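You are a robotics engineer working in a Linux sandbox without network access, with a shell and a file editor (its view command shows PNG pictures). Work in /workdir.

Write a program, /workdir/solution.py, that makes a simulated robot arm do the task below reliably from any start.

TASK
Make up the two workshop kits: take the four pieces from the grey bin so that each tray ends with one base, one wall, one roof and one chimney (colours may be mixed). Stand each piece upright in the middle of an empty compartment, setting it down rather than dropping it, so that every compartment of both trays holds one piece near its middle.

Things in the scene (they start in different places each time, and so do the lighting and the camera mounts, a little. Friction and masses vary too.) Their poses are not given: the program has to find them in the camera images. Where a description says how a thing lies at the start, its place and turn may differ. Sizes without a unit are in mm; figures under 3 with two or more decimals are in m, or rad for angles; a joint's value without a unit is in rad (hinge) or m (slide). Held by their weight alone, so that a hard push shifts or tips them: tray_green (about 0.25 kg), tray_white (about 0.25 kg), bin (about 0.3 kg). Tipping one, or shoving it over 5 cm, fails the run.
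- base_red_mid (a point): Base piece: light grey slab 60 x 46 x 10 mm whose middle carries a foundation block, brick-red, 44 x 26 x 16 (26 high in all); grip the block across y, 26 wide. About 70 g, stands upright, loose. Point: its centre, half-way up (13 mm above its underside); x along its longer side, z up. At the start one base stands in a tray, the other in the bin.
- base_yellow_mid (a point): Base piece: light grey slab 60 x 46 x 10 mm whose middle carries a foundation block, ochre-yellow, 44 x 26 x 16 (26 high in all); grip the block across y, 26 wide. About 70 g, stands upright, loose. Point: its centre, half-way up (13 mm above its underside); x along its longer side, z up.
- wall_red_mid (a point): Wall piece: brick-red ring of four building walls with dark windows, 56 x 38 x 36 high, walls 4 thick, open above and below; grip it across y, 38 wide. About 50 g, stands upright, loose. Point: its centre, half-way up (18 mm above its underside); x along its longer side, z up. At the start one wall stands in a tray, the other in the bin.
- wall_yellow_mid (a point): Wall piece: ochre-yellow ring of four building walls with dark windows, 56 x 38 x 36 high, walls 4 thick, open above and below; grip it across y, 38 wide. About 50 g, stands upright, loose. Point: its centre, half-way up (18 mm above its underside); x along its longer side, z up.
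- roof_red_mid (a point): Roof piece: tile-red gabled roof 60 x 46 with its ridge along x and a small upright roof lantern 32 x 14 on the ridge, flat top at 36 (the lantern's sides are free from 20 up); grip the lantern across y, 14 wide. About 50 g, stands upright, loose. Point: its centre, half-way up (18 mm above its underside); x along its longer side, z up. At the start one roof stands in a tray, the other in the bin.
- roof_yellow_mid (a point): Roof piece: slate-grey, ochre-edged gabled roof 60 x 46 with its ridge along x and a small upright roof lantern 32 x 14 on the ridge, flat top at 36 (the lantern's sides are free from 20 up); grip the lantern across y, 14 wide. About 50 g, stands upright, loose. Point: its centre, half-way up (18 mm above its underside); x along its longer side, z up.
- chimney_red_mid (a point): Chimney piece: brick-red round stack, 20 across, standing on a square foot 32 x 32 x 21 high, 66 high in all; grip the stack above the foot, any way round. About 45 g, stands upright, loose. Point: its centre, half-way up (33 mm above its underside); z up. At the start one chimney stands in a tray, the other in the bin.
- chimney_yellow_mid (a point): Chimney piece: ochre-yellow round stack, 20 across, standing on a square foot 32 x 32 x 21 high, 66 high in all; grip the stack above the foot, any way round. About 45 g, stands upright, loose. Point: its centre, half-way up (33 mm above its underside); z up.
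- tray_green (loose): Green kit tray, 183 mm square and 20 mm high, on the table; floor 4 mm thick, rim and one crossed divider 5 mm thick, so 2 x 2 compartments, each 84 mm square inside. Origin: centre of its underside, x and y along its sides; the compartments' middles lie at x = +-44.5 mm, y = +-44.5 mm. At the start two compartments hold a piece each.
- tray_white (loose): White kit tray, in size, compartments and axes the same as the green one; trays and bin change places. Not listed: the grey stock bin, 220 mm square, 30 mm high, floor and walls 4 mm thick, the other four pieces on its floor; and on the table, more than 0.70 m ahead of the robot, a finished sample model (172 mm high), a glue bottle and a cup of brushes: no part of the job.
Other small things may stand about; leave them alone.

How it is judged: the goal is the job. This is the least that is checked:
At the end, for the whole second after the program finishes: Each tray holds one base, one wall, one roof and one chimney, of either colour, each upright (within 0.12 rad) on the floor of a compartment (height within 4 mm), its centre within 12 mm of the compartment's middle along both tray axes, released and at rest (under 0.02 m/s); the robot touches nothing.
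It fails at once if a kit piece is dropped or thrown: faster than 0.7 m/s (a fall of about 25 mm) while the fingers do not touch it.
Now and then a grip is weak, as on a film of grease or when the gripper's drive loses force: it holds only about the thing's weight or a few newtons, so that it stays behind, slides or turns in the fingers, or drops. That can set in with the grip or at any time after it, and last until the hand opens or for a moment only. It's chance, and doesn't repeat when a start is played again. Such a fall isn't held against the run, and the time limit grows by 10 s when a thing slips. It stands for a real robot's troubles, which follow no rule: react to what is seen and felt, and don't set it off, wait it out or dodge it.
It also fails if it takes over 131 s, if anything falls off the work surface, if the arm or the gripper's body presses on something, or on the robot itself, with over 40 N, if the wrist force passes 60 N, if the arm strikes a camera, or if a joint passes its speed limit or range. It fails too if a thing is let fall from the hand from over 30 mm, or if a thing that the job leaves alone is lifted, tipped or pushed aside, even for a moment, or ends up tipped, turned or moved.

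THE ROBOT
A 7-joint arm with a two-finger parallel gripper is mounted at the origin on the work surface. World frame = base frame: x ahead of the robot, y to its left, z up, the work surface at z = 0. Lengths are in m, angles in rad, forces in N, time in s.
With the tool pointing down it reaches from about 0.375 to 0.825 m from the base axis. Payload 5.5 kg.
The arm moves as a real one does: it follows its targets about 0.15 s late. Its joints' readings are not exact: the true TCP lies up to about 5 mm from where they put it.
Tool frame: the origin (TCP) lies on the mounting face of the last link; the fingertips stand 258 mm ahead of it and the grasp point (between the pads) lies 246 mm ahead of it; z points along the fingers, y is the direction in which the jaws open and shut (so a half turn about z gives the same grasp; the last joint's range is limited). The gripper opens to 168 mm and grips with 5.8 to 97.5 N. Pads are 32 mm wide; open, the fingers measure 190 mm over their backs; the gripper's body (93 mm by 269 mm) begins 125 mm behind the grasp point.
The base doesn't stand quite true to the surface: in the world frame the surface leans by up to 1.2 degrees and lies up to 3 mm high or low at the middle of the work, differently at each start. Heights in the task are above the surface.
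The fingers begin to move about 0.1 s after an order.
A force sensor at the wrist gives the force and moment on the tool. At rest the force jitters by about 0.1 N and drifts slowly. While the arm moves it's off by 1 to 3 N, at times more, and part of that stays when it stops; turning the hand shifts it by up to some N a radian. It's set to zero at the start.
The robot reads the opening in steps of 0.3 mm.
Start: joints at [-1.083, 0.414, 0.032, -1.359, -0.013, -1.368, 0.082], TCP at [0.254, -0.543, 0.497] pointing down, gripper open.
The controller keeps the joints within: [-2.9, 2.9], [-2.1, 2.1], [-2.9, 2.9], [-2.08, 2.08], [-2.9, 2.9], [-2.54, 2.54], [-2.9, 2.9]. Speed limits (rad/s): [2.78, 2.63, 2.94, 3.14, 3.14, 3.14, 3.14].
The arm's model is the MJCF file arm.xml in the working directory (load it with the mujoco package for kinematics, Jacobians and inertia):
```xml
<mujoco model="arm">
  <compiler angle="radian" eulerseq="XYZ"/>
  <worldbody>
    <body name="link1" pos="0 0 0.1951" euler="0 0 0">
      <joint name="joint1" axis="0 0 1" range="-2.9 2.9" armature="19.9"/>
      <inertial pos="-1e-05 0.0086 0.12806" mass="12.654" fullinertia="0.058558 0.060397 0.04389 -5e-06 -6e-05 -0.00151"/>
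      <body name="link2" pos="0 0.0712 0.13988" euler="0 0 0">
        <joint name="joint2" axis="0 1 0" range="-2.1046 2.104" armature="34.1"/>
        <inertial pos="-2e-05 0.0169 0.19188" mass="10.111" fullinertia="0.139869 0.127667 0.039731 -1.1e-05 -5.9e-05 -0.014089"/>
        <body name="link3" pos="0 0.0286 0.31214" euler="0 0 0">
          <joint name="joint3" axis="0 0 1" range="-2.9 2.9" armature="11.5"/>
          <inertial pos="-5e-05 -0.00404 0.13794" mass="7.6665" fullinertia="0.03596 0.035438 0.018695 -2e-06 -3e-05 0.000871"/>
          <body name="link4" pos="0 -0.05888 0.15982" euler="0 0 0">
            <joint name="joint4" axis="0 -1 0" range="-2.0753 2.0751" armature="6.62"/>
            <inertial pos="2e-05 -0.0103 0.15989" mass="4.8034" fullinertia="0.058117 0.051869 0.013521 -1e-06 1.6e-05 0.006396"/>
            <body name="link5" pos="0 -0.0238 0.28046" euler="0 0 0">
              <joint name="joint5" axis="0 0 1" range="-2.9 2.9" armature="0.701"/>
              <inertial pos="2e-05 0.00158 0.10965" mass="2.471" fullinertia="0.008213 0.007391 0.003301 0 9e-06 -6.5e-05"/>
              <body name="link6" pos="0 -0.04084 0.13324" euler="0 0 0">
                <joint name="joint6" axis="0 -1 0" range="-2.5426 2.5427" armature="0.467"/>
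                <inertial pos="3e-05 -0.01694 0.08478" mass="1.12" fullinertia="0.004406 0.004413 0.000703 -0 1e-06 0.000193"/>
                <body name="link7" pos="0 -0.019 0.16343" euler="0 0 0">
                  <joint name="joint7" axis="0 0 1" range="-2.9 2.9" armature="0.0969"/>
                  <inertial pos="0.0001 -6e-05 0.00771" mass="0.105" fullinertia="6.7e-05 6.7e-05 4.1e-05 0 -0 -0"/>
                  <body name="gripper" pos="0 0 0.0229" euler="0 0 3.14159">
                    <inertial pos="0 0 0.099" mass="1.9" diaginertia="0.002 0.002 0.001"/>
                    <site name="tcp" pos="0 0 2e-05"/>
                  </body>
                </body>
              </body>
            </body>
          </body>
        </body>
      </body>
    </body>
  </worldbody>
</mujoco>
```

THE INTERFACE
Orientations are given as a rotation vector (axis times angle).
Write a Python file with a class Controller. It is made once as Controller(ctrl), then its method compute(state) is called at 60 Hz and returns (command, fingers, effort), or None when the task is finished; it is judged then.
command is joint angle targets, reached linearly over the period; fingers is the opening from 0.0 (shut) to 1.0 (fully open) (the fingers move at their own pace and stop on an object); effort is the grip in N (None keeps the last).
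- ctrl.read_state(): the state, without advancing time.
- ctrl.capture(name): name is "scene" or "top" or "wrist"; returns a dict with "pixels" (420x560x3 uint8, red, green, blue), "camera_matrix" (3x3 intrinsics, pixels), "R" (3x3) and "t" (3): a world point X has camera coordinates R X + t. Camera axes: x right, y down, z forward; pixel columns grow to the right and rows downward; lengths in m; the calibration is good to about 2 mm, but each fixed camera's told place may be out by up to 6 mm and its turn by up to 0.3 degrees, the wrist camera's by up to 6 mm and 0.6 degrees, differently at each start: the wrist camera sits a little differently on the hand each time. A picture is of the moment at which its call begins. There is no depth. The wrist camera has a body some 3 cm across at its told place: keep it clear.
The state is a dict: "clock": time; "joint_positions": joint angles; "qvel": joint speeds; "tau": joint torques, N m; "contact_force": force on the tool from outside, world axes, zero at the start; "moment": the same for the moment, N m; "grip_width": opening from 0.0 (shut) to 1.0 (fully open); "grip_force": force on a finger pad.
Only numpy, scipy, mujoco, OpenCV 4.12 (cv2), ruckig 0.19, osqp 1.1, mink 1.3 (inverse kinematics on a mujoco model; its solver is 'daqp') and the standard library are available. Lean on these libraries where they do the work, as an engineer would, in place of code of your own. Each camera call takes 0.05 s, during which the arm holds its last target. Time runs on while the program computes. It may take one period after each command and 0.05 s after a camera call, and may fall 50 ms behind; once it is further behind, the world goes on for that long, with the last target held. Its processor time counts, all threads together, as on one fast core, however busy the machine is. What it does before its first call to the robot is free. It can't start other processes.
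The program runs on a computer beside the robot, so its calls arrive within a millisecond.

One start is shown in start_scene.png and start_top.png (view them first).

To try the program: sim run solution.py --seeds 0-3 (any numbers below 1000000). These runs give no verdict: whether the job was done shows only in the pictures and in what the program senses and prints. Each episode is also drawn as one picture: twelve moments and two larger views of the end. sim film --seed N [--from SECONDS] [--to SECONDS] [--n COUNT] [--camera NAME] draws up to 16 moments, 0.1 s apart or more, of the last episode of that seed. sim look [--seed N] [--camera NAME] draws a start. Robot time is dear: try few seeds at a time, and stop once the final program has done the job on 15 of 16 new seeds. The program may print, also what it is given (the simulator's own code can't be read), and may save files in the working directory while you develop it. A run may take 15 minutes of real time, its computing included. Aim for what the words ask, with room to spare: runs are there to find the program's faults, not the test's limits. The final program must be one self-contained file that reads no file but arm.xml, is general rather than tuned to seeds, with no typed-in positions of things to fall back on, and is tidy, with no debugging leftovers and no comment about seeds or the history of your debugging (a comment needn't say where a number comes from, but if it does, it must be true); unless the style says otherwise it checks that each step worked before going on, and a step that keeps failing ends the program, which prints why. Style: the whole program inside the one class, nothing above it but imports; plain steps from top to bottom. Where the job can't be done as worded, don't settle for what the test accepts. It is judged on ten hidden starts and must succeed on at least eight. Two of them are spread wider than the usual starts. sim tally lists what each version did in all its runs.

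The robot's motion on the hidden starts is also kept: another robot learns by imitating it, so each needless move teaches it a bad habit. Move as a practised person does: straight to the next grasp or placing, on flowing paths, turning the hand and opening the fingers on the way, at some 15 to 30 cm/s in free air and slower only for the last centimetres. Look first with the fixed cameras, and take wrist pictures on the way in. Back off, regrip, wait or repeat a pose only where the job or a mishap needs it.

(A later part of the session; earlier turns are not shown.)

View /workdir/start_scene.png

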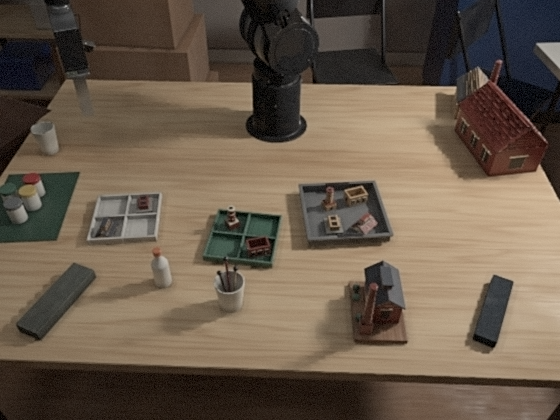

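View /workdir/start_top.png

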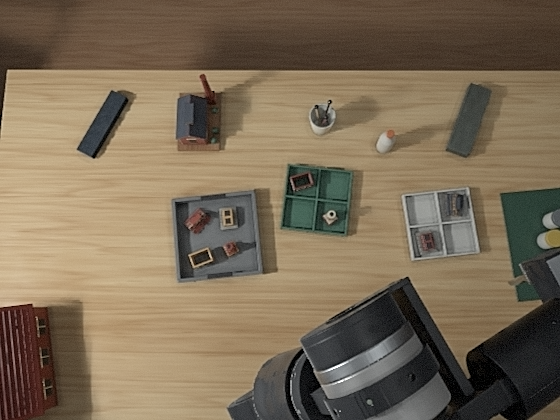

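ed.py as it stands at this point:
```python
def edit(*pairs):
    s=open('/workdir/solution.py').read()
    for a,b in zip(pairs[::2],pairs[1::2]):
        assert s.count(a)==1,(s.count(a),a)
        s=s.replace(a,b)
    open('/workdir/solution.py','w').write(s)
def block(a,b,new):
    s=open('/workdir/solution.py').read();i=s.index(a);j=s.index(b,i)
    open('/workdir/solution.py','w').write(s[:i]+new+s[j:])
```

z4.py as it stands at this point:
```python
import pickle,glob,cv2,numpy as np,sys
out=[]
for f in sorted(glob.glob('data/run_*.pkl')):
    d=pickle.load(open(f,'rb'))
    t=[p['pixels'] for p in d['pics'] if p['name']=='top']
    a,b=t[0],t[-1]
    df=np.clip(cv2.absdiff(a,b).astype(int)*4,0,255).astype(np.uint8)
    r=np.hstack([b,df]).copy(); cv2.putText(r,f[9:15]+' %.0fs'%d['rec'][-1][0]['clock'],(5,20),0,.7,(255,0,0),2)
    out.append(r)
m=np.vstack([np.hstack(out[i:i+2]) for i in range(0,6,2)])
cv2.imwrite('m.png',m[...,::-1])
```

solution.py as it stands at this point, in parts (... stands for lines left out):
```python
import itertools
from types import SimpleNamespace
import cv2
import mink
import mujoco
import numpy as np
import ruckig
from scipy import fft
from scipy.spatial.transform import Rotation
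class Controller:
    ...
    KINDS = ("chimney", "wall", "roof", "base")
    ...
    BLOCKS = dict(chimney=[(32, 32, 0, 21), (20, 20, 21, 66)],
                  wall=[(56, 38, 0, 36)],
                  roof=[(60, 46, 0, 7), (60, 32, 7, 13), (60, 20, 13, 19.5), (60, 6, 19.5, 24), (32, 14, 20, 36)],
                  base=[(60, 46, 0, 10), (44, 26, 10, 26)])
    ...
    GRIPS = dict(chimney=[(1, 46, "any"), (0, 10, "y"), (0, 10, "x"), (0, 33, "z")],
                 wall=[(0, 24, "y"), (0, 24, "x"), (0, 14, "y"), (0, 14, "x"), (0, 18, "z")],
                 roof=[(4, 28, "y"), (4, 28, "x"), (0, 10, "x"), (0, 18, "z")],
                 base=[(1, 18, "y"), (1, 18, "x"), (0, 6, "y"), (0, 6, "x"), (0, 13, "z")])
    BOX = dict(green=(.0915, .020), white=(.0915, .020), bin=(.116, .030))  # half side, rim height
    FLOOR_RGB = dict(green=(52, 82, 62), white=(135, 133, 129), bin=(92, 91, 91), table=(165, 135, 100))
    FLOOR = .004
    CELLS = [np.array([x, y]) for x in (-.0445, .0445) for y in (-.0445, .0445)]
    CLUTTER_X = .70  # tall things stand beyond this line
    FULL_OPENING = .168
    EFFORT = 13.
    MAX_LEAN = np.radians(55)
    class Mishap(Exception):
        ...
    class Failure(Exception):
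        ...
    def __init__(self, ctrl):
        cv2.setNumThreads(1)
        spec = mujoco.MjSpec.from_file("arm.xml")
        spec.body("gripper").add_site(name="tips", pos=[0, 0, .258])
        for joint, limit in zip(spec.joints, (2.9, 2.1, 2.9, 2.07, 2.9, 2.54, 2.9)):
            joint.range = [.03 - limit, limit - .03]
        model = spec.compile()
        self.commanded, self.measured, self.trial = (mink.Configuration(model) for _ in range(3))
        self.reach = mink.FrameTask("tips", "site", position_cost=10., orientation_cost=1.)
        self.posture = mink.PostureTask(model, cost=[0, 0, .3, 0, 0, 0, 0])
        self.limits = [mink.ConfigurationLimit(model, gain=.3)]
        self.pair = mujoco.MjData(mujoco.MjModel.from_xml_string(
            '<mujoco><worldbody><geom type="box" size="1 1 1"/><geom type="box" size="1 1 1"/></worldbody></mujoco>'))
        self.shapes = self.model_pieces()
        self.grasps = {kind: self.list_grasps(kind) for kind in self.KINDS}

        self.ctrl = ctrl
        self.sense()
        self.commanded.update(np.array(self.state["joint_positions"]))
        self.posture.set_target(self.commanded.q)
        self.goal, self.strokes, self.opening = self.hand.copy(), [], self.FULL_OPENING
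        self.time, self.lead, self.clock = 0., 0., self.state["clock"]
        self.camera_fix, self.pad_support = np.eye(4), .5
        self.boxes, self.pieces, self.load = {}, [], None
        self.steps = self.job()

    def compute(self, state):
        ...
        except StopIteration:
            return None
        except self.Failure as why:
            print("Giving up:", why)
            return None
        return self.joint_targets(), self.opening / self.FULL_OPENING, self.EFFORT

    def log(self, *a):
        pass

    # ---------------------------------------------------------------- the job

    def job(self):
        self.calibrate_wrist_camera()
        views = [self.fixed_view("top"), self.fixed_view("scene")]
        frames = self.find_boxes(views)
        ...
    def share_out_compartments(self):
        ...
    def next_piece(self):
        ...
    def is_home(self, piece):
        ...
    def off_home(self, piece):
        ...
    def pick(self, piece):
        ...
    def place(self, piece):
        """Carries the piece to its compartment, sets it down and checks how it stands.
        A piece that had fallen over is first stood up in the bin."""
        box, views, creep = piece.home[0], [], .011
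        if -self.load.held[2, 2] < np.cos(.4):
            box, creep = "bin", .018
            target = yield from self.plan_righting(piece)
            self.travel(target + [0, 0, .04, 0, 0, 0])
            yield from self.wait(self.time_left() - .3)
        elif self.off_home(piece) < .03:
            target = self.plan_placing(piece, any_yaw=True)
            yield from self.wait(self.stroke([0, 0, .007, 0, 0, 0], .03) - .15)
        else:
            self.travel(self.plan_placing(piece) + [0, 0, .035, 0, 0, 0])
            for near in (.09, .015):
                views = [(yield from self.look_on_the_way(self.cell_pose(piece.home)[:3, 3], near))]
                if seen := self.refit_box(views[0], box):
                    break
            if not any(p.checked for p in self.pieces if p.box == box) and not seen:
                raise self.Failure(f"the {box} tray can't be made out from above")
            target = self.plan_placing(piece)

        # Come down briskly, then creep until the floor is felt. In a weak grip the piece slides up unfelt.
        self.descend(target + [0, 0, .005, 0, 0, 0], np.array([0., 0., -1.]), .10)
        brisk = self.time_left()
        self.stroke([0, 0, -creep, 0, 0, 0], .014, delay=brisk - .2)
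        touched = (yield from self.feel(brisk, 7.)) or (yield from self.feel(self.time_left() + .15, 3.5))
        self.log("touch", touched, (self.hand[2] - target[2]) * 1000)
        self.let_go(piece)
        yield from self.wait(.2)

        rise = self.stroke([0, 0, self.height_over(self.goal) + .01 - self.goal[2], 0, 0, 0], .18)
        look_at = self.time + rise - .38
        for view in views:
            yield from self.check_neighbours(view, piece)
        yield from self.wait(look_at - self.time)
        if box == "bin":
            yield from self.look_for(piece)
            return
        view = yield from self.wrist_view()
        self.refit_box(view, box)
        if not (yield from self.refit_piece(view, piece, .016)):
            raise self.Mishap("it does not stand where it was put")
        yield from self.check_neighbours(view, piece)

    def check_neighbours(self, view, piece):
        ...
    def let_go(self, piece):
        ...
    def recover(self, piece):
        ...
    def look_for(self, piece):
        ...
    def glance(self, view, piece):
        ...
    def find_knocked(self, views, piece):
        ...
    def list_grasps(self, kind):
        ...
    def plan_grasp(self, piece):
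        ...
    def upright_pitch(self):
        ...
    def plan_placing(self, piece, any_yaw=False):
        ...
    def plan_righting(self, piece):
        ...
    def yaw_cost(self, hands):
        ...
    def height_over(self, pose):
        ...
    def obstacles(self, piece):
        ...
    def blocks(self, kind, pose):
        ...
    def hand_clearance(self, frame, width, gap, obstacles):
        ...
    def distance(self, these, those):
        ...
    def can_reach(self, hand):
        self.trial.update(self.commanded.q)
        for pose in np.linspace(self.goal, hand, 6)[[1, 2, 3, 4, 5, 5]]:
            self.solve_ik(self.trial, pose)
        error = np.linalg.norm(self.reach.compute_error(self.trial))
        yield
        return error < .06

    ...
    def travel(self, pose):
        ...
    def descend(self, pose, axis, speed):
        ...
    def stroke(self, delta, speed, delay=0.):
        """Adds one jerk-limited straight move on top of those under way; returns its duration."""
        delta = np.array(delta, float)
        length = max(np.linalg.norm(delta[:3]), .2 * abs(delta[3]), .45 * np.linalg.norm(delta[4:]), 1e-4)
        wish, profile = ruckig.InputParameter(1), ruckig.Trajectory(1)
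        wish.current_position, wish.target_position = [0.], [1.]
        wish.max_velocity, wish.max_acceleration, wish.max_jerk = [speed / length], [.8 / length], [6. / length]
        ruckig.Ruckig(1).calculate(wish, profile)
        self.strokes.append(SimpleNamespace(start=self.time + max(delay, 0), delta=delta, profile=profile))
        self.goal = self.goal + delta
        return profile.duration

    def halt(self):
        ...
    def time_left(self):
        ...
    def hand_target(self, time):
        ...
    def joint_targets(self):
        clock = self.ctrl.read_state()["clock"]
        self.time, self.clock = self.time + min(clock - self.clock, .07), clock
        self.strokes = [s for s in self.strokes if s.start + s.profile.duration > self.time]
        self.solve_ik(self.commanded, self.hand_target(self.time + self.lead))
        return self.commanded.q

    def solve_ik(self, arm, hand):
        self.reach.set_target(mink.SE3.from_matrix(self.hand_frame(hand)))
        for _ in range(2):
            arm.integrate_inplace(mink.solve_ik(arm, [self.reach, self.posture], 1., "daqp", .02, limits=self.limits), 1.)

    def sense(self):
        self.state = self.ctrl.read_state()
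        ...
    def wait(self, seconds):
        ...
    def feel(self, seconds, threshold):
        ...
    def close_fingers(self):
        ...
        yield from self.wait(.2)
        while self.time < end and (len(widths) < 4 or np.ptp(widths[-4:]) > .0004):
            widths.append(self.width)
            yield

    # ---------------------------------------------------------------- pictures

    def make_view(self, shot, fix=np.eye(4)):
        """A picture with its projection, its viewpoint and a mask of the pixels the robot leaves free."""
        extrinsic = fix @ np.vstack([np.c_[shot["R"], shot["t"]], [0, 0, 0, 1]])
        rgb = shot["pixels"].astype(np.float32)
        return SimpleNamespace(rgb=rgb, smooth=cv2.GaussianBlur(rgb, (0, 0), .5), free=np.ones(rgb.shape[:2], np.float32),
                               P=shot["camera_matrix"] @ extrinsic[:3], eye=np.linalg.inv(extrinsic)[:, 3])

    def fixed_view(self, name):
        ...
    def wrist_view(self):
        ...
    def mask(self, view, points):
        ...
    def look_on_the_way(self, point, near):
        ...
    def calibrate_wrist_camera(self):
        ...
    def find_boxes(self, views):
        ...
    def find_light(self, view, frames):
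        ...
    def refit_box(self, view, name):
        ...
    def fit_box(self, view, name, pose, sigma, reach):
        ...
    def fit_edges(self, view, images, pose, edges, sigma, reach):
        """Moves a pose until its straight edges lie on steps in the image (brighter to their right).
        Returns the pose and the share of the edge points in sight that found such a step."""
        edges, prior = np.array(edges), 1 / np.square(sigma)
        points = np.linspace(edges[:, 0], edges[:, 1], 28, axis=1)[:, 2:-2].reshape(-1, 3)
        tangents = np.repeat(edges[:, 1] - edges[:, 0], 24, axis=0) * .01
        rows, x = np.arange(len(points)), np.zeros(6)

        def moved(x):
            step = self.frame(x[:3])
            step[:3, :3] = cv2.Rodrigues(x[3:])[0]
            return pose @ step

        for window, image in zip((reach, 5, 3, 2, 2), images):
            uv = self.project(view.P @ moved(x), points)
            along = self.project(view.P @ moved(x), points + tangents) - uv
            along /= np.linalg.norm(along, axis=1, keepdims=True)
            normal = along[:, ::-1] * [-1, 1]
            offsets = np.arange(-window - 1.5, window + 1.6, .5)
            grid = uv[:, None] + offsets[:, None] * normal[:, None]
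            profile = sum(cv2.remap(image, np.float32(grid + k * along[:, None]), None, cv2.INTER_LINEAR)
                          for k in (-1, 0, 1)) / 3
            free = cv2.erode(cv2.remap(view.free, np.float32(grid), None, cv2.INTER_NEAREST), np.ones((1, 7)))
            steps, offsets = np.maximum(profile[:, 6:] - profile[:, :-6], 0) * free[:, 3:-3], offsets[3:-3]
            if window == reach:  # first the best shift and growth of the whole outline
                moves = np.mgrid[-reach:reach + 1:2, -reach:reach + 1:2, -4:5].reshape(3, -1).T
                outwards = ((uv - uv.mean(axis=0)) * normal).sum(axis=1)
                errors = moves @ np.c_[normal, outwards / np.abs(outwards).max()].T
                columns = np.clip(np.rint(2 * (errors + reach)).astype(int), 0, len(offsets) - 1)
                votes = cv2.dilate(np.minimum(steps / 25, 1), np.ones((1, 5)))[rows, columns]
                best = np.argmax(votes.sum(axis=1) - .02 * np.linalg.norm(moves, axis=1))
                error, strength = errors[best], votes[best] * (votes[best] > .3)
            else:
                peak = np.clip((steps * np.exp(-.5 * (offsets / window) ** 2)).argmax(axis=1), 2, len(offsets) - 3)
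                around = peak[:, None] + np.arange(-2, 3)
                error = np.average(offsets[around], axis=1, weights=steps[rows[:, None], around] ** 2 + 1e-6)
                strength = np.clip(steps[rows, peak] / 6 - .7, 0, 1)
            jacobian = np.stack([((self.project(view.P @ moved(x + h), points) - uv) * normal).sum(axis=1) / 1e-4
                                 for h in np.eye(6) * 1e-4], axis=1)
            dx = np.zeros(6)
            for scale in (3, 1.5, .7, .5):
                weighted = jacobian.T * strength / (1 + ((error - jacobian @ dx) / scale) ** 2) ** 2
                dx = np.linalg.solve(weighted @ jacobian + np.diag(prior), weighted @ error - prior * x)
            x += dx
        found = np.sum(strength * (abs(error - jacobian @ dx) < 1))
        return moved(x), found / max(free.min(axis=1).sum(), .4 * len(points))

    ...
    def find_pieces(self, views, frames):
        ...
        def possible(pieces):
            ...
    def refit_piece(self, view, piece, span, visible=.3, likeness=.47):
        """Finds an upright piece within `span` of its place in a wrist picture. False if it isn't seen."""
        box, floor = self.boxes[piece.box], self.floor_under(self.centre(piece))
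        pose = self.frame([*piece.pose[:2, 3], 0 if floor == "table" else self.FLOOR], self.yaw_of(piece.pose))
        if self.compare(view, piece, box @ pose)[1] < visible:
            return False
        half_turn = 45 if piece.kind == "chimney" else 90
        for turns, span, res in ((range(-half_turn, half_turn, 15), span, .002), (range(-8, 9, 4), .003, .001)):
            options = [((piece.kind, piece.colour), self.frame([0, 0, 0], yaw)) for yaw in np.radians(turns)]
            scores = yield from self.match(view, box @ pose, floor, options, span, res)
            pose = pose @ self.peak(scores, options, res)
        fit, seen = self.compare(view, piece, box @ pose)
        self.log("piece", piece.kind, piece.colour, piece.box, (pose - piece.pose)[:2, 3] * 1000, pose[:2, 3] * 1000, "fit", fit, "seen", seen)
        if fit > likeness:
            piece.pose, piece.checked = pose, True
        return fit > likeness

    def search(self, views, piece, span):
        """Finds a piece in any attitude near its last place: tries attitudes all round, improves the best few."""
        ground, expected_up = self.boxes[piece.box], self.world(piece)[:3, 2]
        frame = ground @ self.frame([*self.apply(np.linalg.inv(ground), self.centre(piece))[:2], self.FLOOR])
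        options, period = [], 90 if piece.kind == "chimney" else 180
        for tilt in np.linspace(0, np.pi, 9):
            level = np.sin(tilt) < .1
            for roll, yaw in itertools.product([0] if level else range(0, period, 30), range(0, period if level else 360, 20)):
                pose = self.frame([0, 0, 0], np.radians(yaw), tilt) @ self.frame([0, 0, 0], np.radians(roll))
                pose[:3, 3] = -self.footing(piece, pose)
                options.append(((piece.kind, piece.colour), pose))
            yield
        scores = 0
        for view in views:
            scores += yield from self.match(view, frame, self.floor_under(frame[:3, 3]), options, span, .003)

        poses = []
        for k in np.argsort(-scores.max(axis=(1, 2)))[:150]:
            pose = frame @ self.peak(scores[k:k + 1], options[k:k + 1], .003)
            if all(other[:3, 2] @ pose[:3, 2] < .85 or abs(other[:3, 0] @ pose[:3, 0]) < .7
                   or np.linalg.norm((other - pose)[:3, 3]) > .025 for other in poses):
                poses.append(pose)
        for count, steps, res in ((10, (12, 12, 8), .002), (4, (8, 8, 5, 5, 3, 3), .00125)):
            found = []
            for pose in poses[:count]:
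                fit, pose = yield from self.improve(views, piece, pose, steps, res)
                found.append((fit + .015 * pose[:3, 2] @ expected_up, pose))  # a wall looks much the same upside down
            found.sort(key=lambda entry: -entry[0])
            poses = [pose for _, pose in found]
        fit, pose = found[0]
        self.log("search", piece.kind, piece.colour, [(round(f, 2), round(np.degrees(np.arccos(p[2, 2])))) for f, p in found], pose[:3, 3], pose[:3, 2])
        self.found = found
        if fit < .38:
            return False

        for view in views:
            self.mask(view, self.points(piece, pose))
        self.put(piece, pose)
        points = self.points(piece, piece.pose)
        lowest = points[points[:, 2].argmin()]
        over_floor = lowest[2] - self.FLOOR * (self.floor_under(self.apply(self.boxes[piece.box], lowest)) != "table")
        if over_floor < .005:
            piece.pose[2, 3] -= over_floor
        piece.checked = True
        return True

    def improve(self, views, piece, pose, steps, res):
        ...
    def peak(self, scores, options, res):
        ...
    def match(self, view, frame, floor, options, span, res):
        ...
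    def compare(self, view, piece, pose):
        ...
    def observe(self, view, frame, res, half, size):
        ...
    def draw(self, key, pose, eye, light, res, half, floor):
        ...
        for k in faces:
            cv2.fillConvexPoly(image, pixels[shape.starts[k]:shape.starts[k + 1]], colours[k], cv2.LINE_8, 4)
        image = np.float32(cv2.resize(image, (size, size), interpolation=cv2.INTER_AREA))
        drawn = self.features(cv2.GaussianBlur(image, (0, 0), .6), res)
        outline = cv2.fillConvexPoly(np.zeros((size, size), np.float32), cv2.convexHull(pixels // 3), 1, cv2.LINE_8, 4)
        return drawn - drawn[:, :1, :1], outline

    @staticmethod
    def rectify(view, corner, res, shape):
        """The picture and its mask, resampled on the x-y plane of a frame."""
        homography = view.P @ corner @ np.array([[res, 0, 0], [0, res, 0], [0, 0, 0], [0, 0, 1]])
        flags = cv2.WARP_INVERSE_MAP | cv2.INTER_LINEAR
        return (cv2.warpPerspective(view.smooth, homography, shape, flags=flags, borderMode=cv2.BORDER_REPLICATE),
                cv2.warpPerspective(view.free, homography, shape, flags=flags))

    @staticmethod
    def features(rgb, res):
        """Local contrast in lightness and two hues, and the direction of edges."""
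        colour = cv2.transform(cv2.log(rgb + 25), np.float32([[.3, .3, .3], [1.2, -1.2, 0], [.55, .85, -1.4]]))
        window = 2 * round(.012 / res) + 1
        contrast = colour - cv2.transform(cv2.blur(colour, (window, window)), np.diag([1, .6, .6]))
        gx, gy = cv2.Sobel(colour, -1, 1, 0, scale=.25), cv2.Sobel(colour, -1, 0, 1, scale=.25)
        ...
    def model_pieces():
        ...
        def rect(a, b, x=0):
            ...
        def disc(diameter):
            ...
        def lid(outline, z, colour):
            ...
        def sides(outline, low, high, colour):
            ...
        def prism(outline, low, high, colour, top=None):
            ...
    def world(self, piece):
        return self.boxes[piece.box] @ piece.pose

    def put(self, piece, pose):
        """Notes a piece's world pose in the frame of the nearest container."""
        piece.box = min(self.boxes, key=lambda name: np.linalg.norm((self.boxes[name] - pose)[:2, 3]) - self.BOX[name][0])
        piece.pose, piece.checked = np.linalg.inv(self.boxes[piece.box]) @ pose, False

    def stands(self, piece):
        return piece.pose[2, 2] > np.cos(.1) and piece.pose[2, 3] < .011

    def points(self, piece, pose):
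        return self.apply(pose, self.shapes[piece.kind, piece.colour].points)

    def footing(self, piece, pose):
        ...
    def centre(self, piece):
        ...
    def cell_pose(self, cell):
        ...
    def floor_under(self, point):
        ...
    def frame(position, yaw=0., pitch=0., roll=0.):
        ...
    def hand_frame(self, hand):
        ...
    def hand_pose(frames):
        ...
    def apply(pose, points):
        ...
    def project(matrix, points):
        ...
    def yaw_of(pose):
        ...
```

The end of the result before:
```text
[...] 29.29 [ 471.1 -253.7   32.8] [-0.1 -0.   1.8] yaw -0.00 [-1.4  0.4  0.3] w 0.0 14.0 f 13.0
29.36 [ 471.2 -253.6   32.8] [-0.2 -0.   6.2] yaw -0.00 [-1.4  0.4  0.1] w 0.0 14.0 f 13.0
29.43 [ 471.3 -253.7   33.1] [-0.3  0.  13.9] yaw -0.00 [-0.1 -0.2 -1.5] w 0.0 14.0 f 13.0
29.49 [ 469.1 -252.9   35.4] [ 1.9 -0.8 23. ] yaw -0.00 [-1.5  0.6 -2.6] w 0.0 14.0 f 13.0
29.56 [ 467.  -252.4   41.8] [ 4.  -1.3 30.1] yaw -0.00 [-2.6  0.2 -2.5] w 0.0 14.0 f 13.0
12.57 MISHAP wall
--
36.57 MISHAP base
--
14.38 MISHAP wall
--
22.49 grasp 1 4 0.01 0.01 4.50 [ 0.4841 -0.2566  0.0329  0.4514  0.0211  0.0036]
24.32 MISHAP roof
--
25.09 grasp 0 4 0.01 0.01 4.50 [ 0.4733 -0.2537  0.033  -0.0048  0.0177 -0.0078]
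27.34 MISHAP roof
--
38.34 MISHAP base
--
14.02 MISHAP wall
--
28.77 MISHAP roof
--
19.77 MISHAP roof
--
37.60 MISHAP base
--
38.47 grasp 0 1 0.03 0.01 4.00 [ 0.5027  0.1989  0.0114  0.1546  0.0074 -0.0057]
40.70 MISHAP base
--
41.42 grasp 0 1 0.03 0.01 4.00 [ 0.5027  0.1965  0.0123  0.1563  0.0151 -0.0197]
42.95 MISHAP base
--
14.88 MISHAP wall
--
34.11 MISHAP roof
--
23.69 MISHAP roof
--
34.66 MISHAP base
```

```bash
cd /workdir && cp solution.py before_cap.py && python - <<'E'
from ed import *
edit('''        self.limits = [mink.ConfigurationLimit(model, gain=.3)]
''','''        speeds = {f"joint{k + 1}": .65 * limit for k, limit in enumerate((2.78, 2.63, 2.94, 3.14, 3.14, 3.14, 3.14))}
        self.limits = [mink.ConfigurationLimit(model, gain=.3), mink.VelocityLimit(model, speeds)]
''',
'''            self.solve_ik(self.trial, pose)
''','''            self.solve_ik(self.trial, pose, 2.)
''',
'''        self.time, self.clock = self.time + min(clock - self.clock, .07), clock
''','''        elapsed = min(clock - self.clock, .07)
        self.time, self.clock = self.time + elapsed, clock
''',
'''self.hand_target(self.time + self.lead))
''','''self.hand_target(self.time + self.lead), max(elapsed, 1 / 60) + self.lead)
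''',
'''    def solve_ik(self, arm, hand):
''','''    def solve_ik(self, arm, hand, seconds):
        """Moves an arm model towards a hand pose, as far as its joints may turn in the given time."""
''',
'''            arm.integrate_inplace(mink.solve_ik(arm, [self.reach, self.posture], 1., "daqp", .02, limits=self.limits), 1.)
''','''            speeds = mink.solve_ik(arm, [self.reach, self.posture], seconds / 2, "daqp", .02, limits=self.limits)
            arm.integrate_inplace(speeds, seconds / 2)
''',
'''        length = max(np.linalg.norm(delta[:3]), .2 * abs(delta[3]), .45 * np.linalg.norm(delta[4:]), 1e-4)
''','''        lean = max(abs(self.goal[4]), abs(self.goal[4] + delta[4]))  # a leaning hand swings the wrist as it turns
        length = max(np.linalg.norm(delta[:3]), (.2 + .15 * lean) * abs(delta[3]), .45 * np.linalg.norm(delta[4:]), 1e-4)
''')
E
cat > z6.py <<'E'
import pickle,glob,numpy as np,time
from solution import Controller
L=np.array([2.78,2.63,2.94,3.14,3.14,3.14,3.14])
for f in sorted(glob.glob('data/run_*.pkl')+glob.glob('s2/run_*.pkl')):
    r=pickle.load(open(f,'rb'))['rec']
    class C:
        def read_state(s): return r[0][0]
    c=Controller(C()); t=r[0][0]['clock']; worst=[0,0,0]; t0=time.process_time(); qd=0
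    for st,h,g,o,q in r:
        el=min(max(st['clock']-t,1/60),.07); t=st['clock']; q0=c.commanded.q
        c.solve_ik(c.commanded,g,el); e=c.reach.compute_error(c.commanded)
        worst=np.maximum(worst,[np.linalg.norm(e[:3])*1000,np.linalg.norm(e[3:]),(abs(c.commanded.q-q0)/el/L).max()])
        qd=max(qd,(abs(np.array(st['qvel']))/L).max())
    print(f,worst.round(3),'was %.2f'%qd,'ms/tick %.2f'%((time.process_time()-t0)/len(r)*1000))
E
OMP_NUM_THREADS=1 python z6.py
```

```text
data/run_109457.pkl [0.223 0.022 0.65 ] was 0.57 ms/tick 1.07
data/run_121788.pkl [3.41  0.168 0.65 ] was 0.92 ms/tick 1.06
data/run_139714.pkl [0.351 0.027 0.65 ] was 0.53 ms/tick 1.09
data/run_412866.pkl [0.211 0.021 0.65 ] was 0.43 ms/tick 1.16
data/run_421835.pkl [0.61 0.04 0.65] was 0.49 ms/tick 1.16
data/run_945420.pkl [0.215 0.015 0.65 ] was 0.39 ms/tick 1.19
s2/run_052209.pkl [0.083 0.005 0.65 ] was 0.32 ms/tick 1.14
s2/run_202700.pkl [1.554 0.063 0.65 ] was 0.48 ms/tick 1.15
s2/run_283263.pkl [0.275 0.03  0.65 ] was 0.53 ms/tick 1.13
s2/run_441993.pkl [0.989 0.039 0.609] was 0.31 ms/tick 1.15
s2/run_630705.pkl [0.029 0.001 0.631] was 0.31 ms/tick 1.08
s2/run_686274.pkl [0.02  0.001 0.565] was 0.37 ms/tick 1.10
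s2/run_791677.pkl [0.067 0.009 0.65 ] was 0.33 ms/tick 1.05
s2/run_888589.pkl [0.237 0.011 0.65 ] was 0.45 ms/tick 1.09
```

```bash
cd /workdir && python - <<'E'
from ed import *
edit('piece.home[0], [], .011','piece.home[0], [], .014')
E
cp solution.py work.py && python - <<'E'
from ed import *
import re
edit('''    def log(self, *a):
        pass

''','',
'''        touched = (yield from self.feel(brisk, 7.)) or (yield from self.feel(self.time_left() + .15, 3.5))
''','''        if not (yield from self.feel(brisk, 7.)):
            yield from self.feel(self.time_left() + .15, 3.5)
''',
'''        self.found = found
''','',
'''        """Moves a pose until its straight edges lie on steps in the image (brighter to their right).
        Returns''','''        """Moves a pose until its straight edges lie on steps in brightness (brighter to their right),
        in five passes from coarse to fine, each on its own image.
        Returns''')
s=open('solution.py').read()
s=re.sub(r'(?m)^ *self\.log\(.*\n','',s)
open('solution.py','w').write(s)
E
grep -n "log\b\|log(" solution.py; python -m pyflakes solution.py 2>&1 | head; python - <<'E'
import ast,re
s=open('/workdir/solution.py').read(); t=ast.parse(s)
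cls=t.body[-1]
print([type(n).__name__ for n in t.body])
for n in cls.body:
    names=[n.name] if hasattr(n,'name') else [x.id for x in getattr(n,'targets',[])]
    for nm in names:
        if not re.search(r'self\.'+nm+r'\b',s): print('unused',nm)
    if isinstance(n,ast.FunctionDef):
        st={x.id for x in ast.walk(n) if isinstance(x,ast.Name) and isinstance(x.ctx,ast.Store)}|{a.arg for a in n.args.args}
        ld={x.id for x in ast.walk(n) if isinstance(x,ast.Name) and isinstance(x.ctx,ast.Load)}
        if st-ld-{'_'}: print(n.name,st-ld-{'_'})
print(max(len(l) for l in s.splitlines()), len(s.splitlines()))
E
grep -n "#" solution.py | cut -c1-170
```

```text
655:            towards.append(pose[:3, :3] @ (np.log(np.median(red, axis=1) + 1) @ sides))
909:        colour = cv2.transform(cv2.log(rgb + 25), np.float32([[.3, .3, .3], [1.2, -1.2, 0], [.55, .85, -1.4]]))
['Import', 'ImportFrom', 'Import', 'Import', 'Import', 'Import', 'Import', 'ImportFrom', 'ImportFrom', 'ClassDef']
unused __init__
unused compute
compute {'state'}
make_view {'self'}
refit_piece {'seen'}
stands {'self'}
131 1038
22:    # Each piece as stacked blocks, in mm: length, width, bottom, top.
27:    # Where a piece can be gripped: block, height in mm, jaw axis. The first is the usual grip.
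32:    BOX = dict(green=(.0915, .020), white=(.0915, .020), bin=(.116, .030))  # half side, rim height
36:    CLUTTER_X = .70  # tall things stand beyond this line
88:    # ---------------------------------------------------------------- the job
141:            piece.last = True  # hemmed in: take its neighbours out first
145:            yield from self.wait(.5)  # the pads had a dark background; try against another
170:        held[1, 3] = np.linalg.inv(grasp.pose)[1, 3]  # the jaws centre it
195:        # Come down briskly, then creep until the floor is felt. In a weak grip the piece slides up unfelt.
290:    # ---------------------------------------------------------------- where the hand goes
314:        if piece.kind == "chimney" and self.stands(piece):  # round, so the hand need not turn
362:        if abs(self.load.held[1, 2]) > .7:  # held end to end
377:                lean = pose[:3, 2] if pose[2, 2] < .5 else -frame[:3, 2]  # best sideways, towards the table's middle
457:    # ---------------------------------------------------------------- motion
480:        lean = max(abs(self.goal[4]), abs(self.goal[4] + delta[4]))  # a leaning hand swings the wrist as it turns
549:    # ---------------------------------------------------------------- pictures
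567:        self.lead = .025  # the arm holds its target while the picture is taken
571:        view.free[305:] = 0  # the gripper's body
606:    # ---------------------------------------------------------------- finding the trays and the bin
675:        hue = 140 * warmth / (cv2.GaussianBlur(view.rgb[..., 0], (0, 0), 1.2) + 15)  # blind to shadows
703:            if window == reach:  # first the best shift and growth of the whole outline
726:    # ---------------------------------------------------------------- finding the pieces
805:                found.append((fit + .015 * pose[:3, 2] @ expected_up, pose))  # a wall looks much the same upside down
888:        if key[0] != "wall" and (eye - pose[:3, 3]) @ pose[:3, 2] < 0:  # from below, the upper parts are behind
921:        shade = (0, 0, 0)  # drawn as the floor in shadow
976:    # ---------------------------------------------------------------- geometry
```

```bash
cd /workdir && python - <<'E'
from ed import *
edit('        fit, seen = self.compare(view, piece, box @ pose)\n','        fit, _ = self.compare(view, piece, box @ pose)\n',
'    def stands(self, piece):','    @staticmethod\n    def stands(piece):',
'    def make_view(self, shot,','    @staticmethod\n    def make_view(shot,')
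E
md5sum solution.py; sim run solution.py --seeds 100-103 2>&1 | tee final1.txt
```

```text
25c2223902b304b98bf9014ed4b7627a  solution.py
seed 100: ran (31.72 s, 0.05 s of it while the program computed)
  peaks (forces smoothed over 0.04 s; joint_speed as a share of its limit): {'wrist_N': 22.65, 'joint_speed': 0.24}
  printed:
    Both kits are made up.
seed 101: ran (34.12 s, 0.07 s of it while the program computed)
  peaks (forces smoothed over 0.04 s; joint_speed as a share of its limit): {'wrist_N': 22.76, 'joint_speed': 0.27}
  printed:
    Both kits are made up.
seed 102: ran (33.98 s)
  peaks (forces smoothed over 0.04 s; joint_speed as a share of its limit): {'wrist_N': 20.57, 'joint_speed': 0.48}
  printed:
    Both kits are made up.
seed 103: ran (33.64 s, 0.06 s of it while the program computed)
  peaks (forces smoothed over 0.04 s; joint_speed as a share of its limit): {'wrist_N': 22.42, 'joint_speed': 0.35}
  printed:
    Both kits are made up.
seed 100 drawn, picture: /workdir/pics/film_64_100.png
seed 101 drawn, picture: /workdir/pics/film_64_101.png
seed 102 drawn, picture: /workdir/pics/film_64_102.png
seed 103 drawn, picture: /workdir/pics/film_64_103.png
4 run
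```

View /workdir/pics/film_64_100.png

```bash
cd /workdir && sim film --help; sim film --seed 100 --from 31 --n 2 --camera wrist; python -c "
import cv2,glob
for f in sorted(glob.glob('pics/*100*')): print(f,cv2.imread(f).shape)"
```

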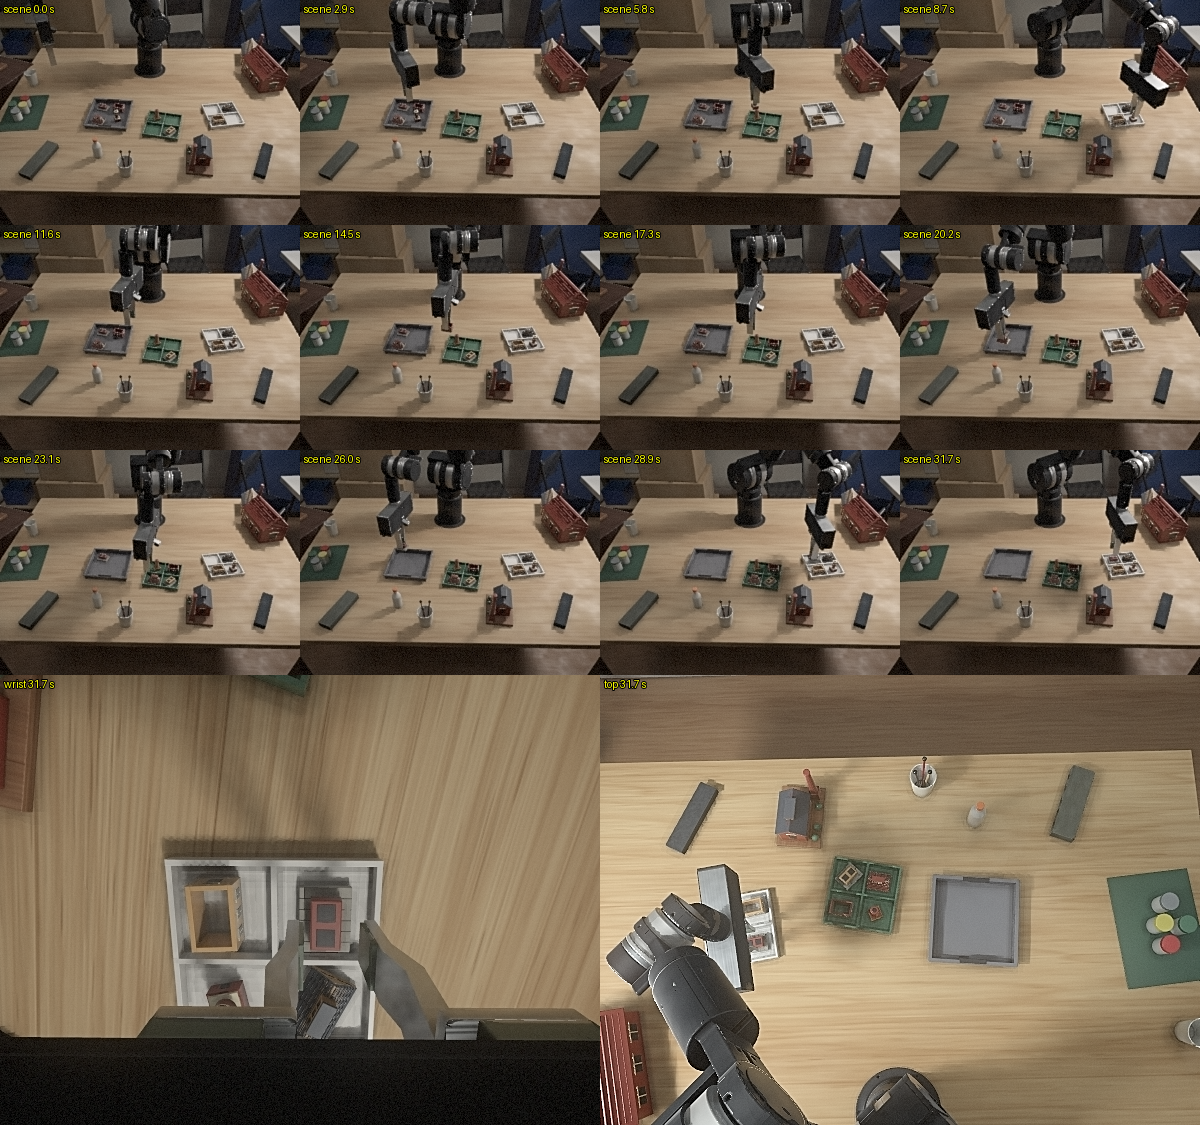

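```text
usage: sim film [-h] [--seed SEED] [--from START] [--to STOP] [--n N]
                [--camera CAMERA]

options:
  -h, --help       show this help message and exit
  --seed SEED
  --from START
  --to STOP
  --n N
  --camera CAMERA
picture: /workdir/pics/part_0_100.png
pics/film_64_100.png (1125, 1200, 3)
pics/part_0_100.png (450, 1200, 3)
```

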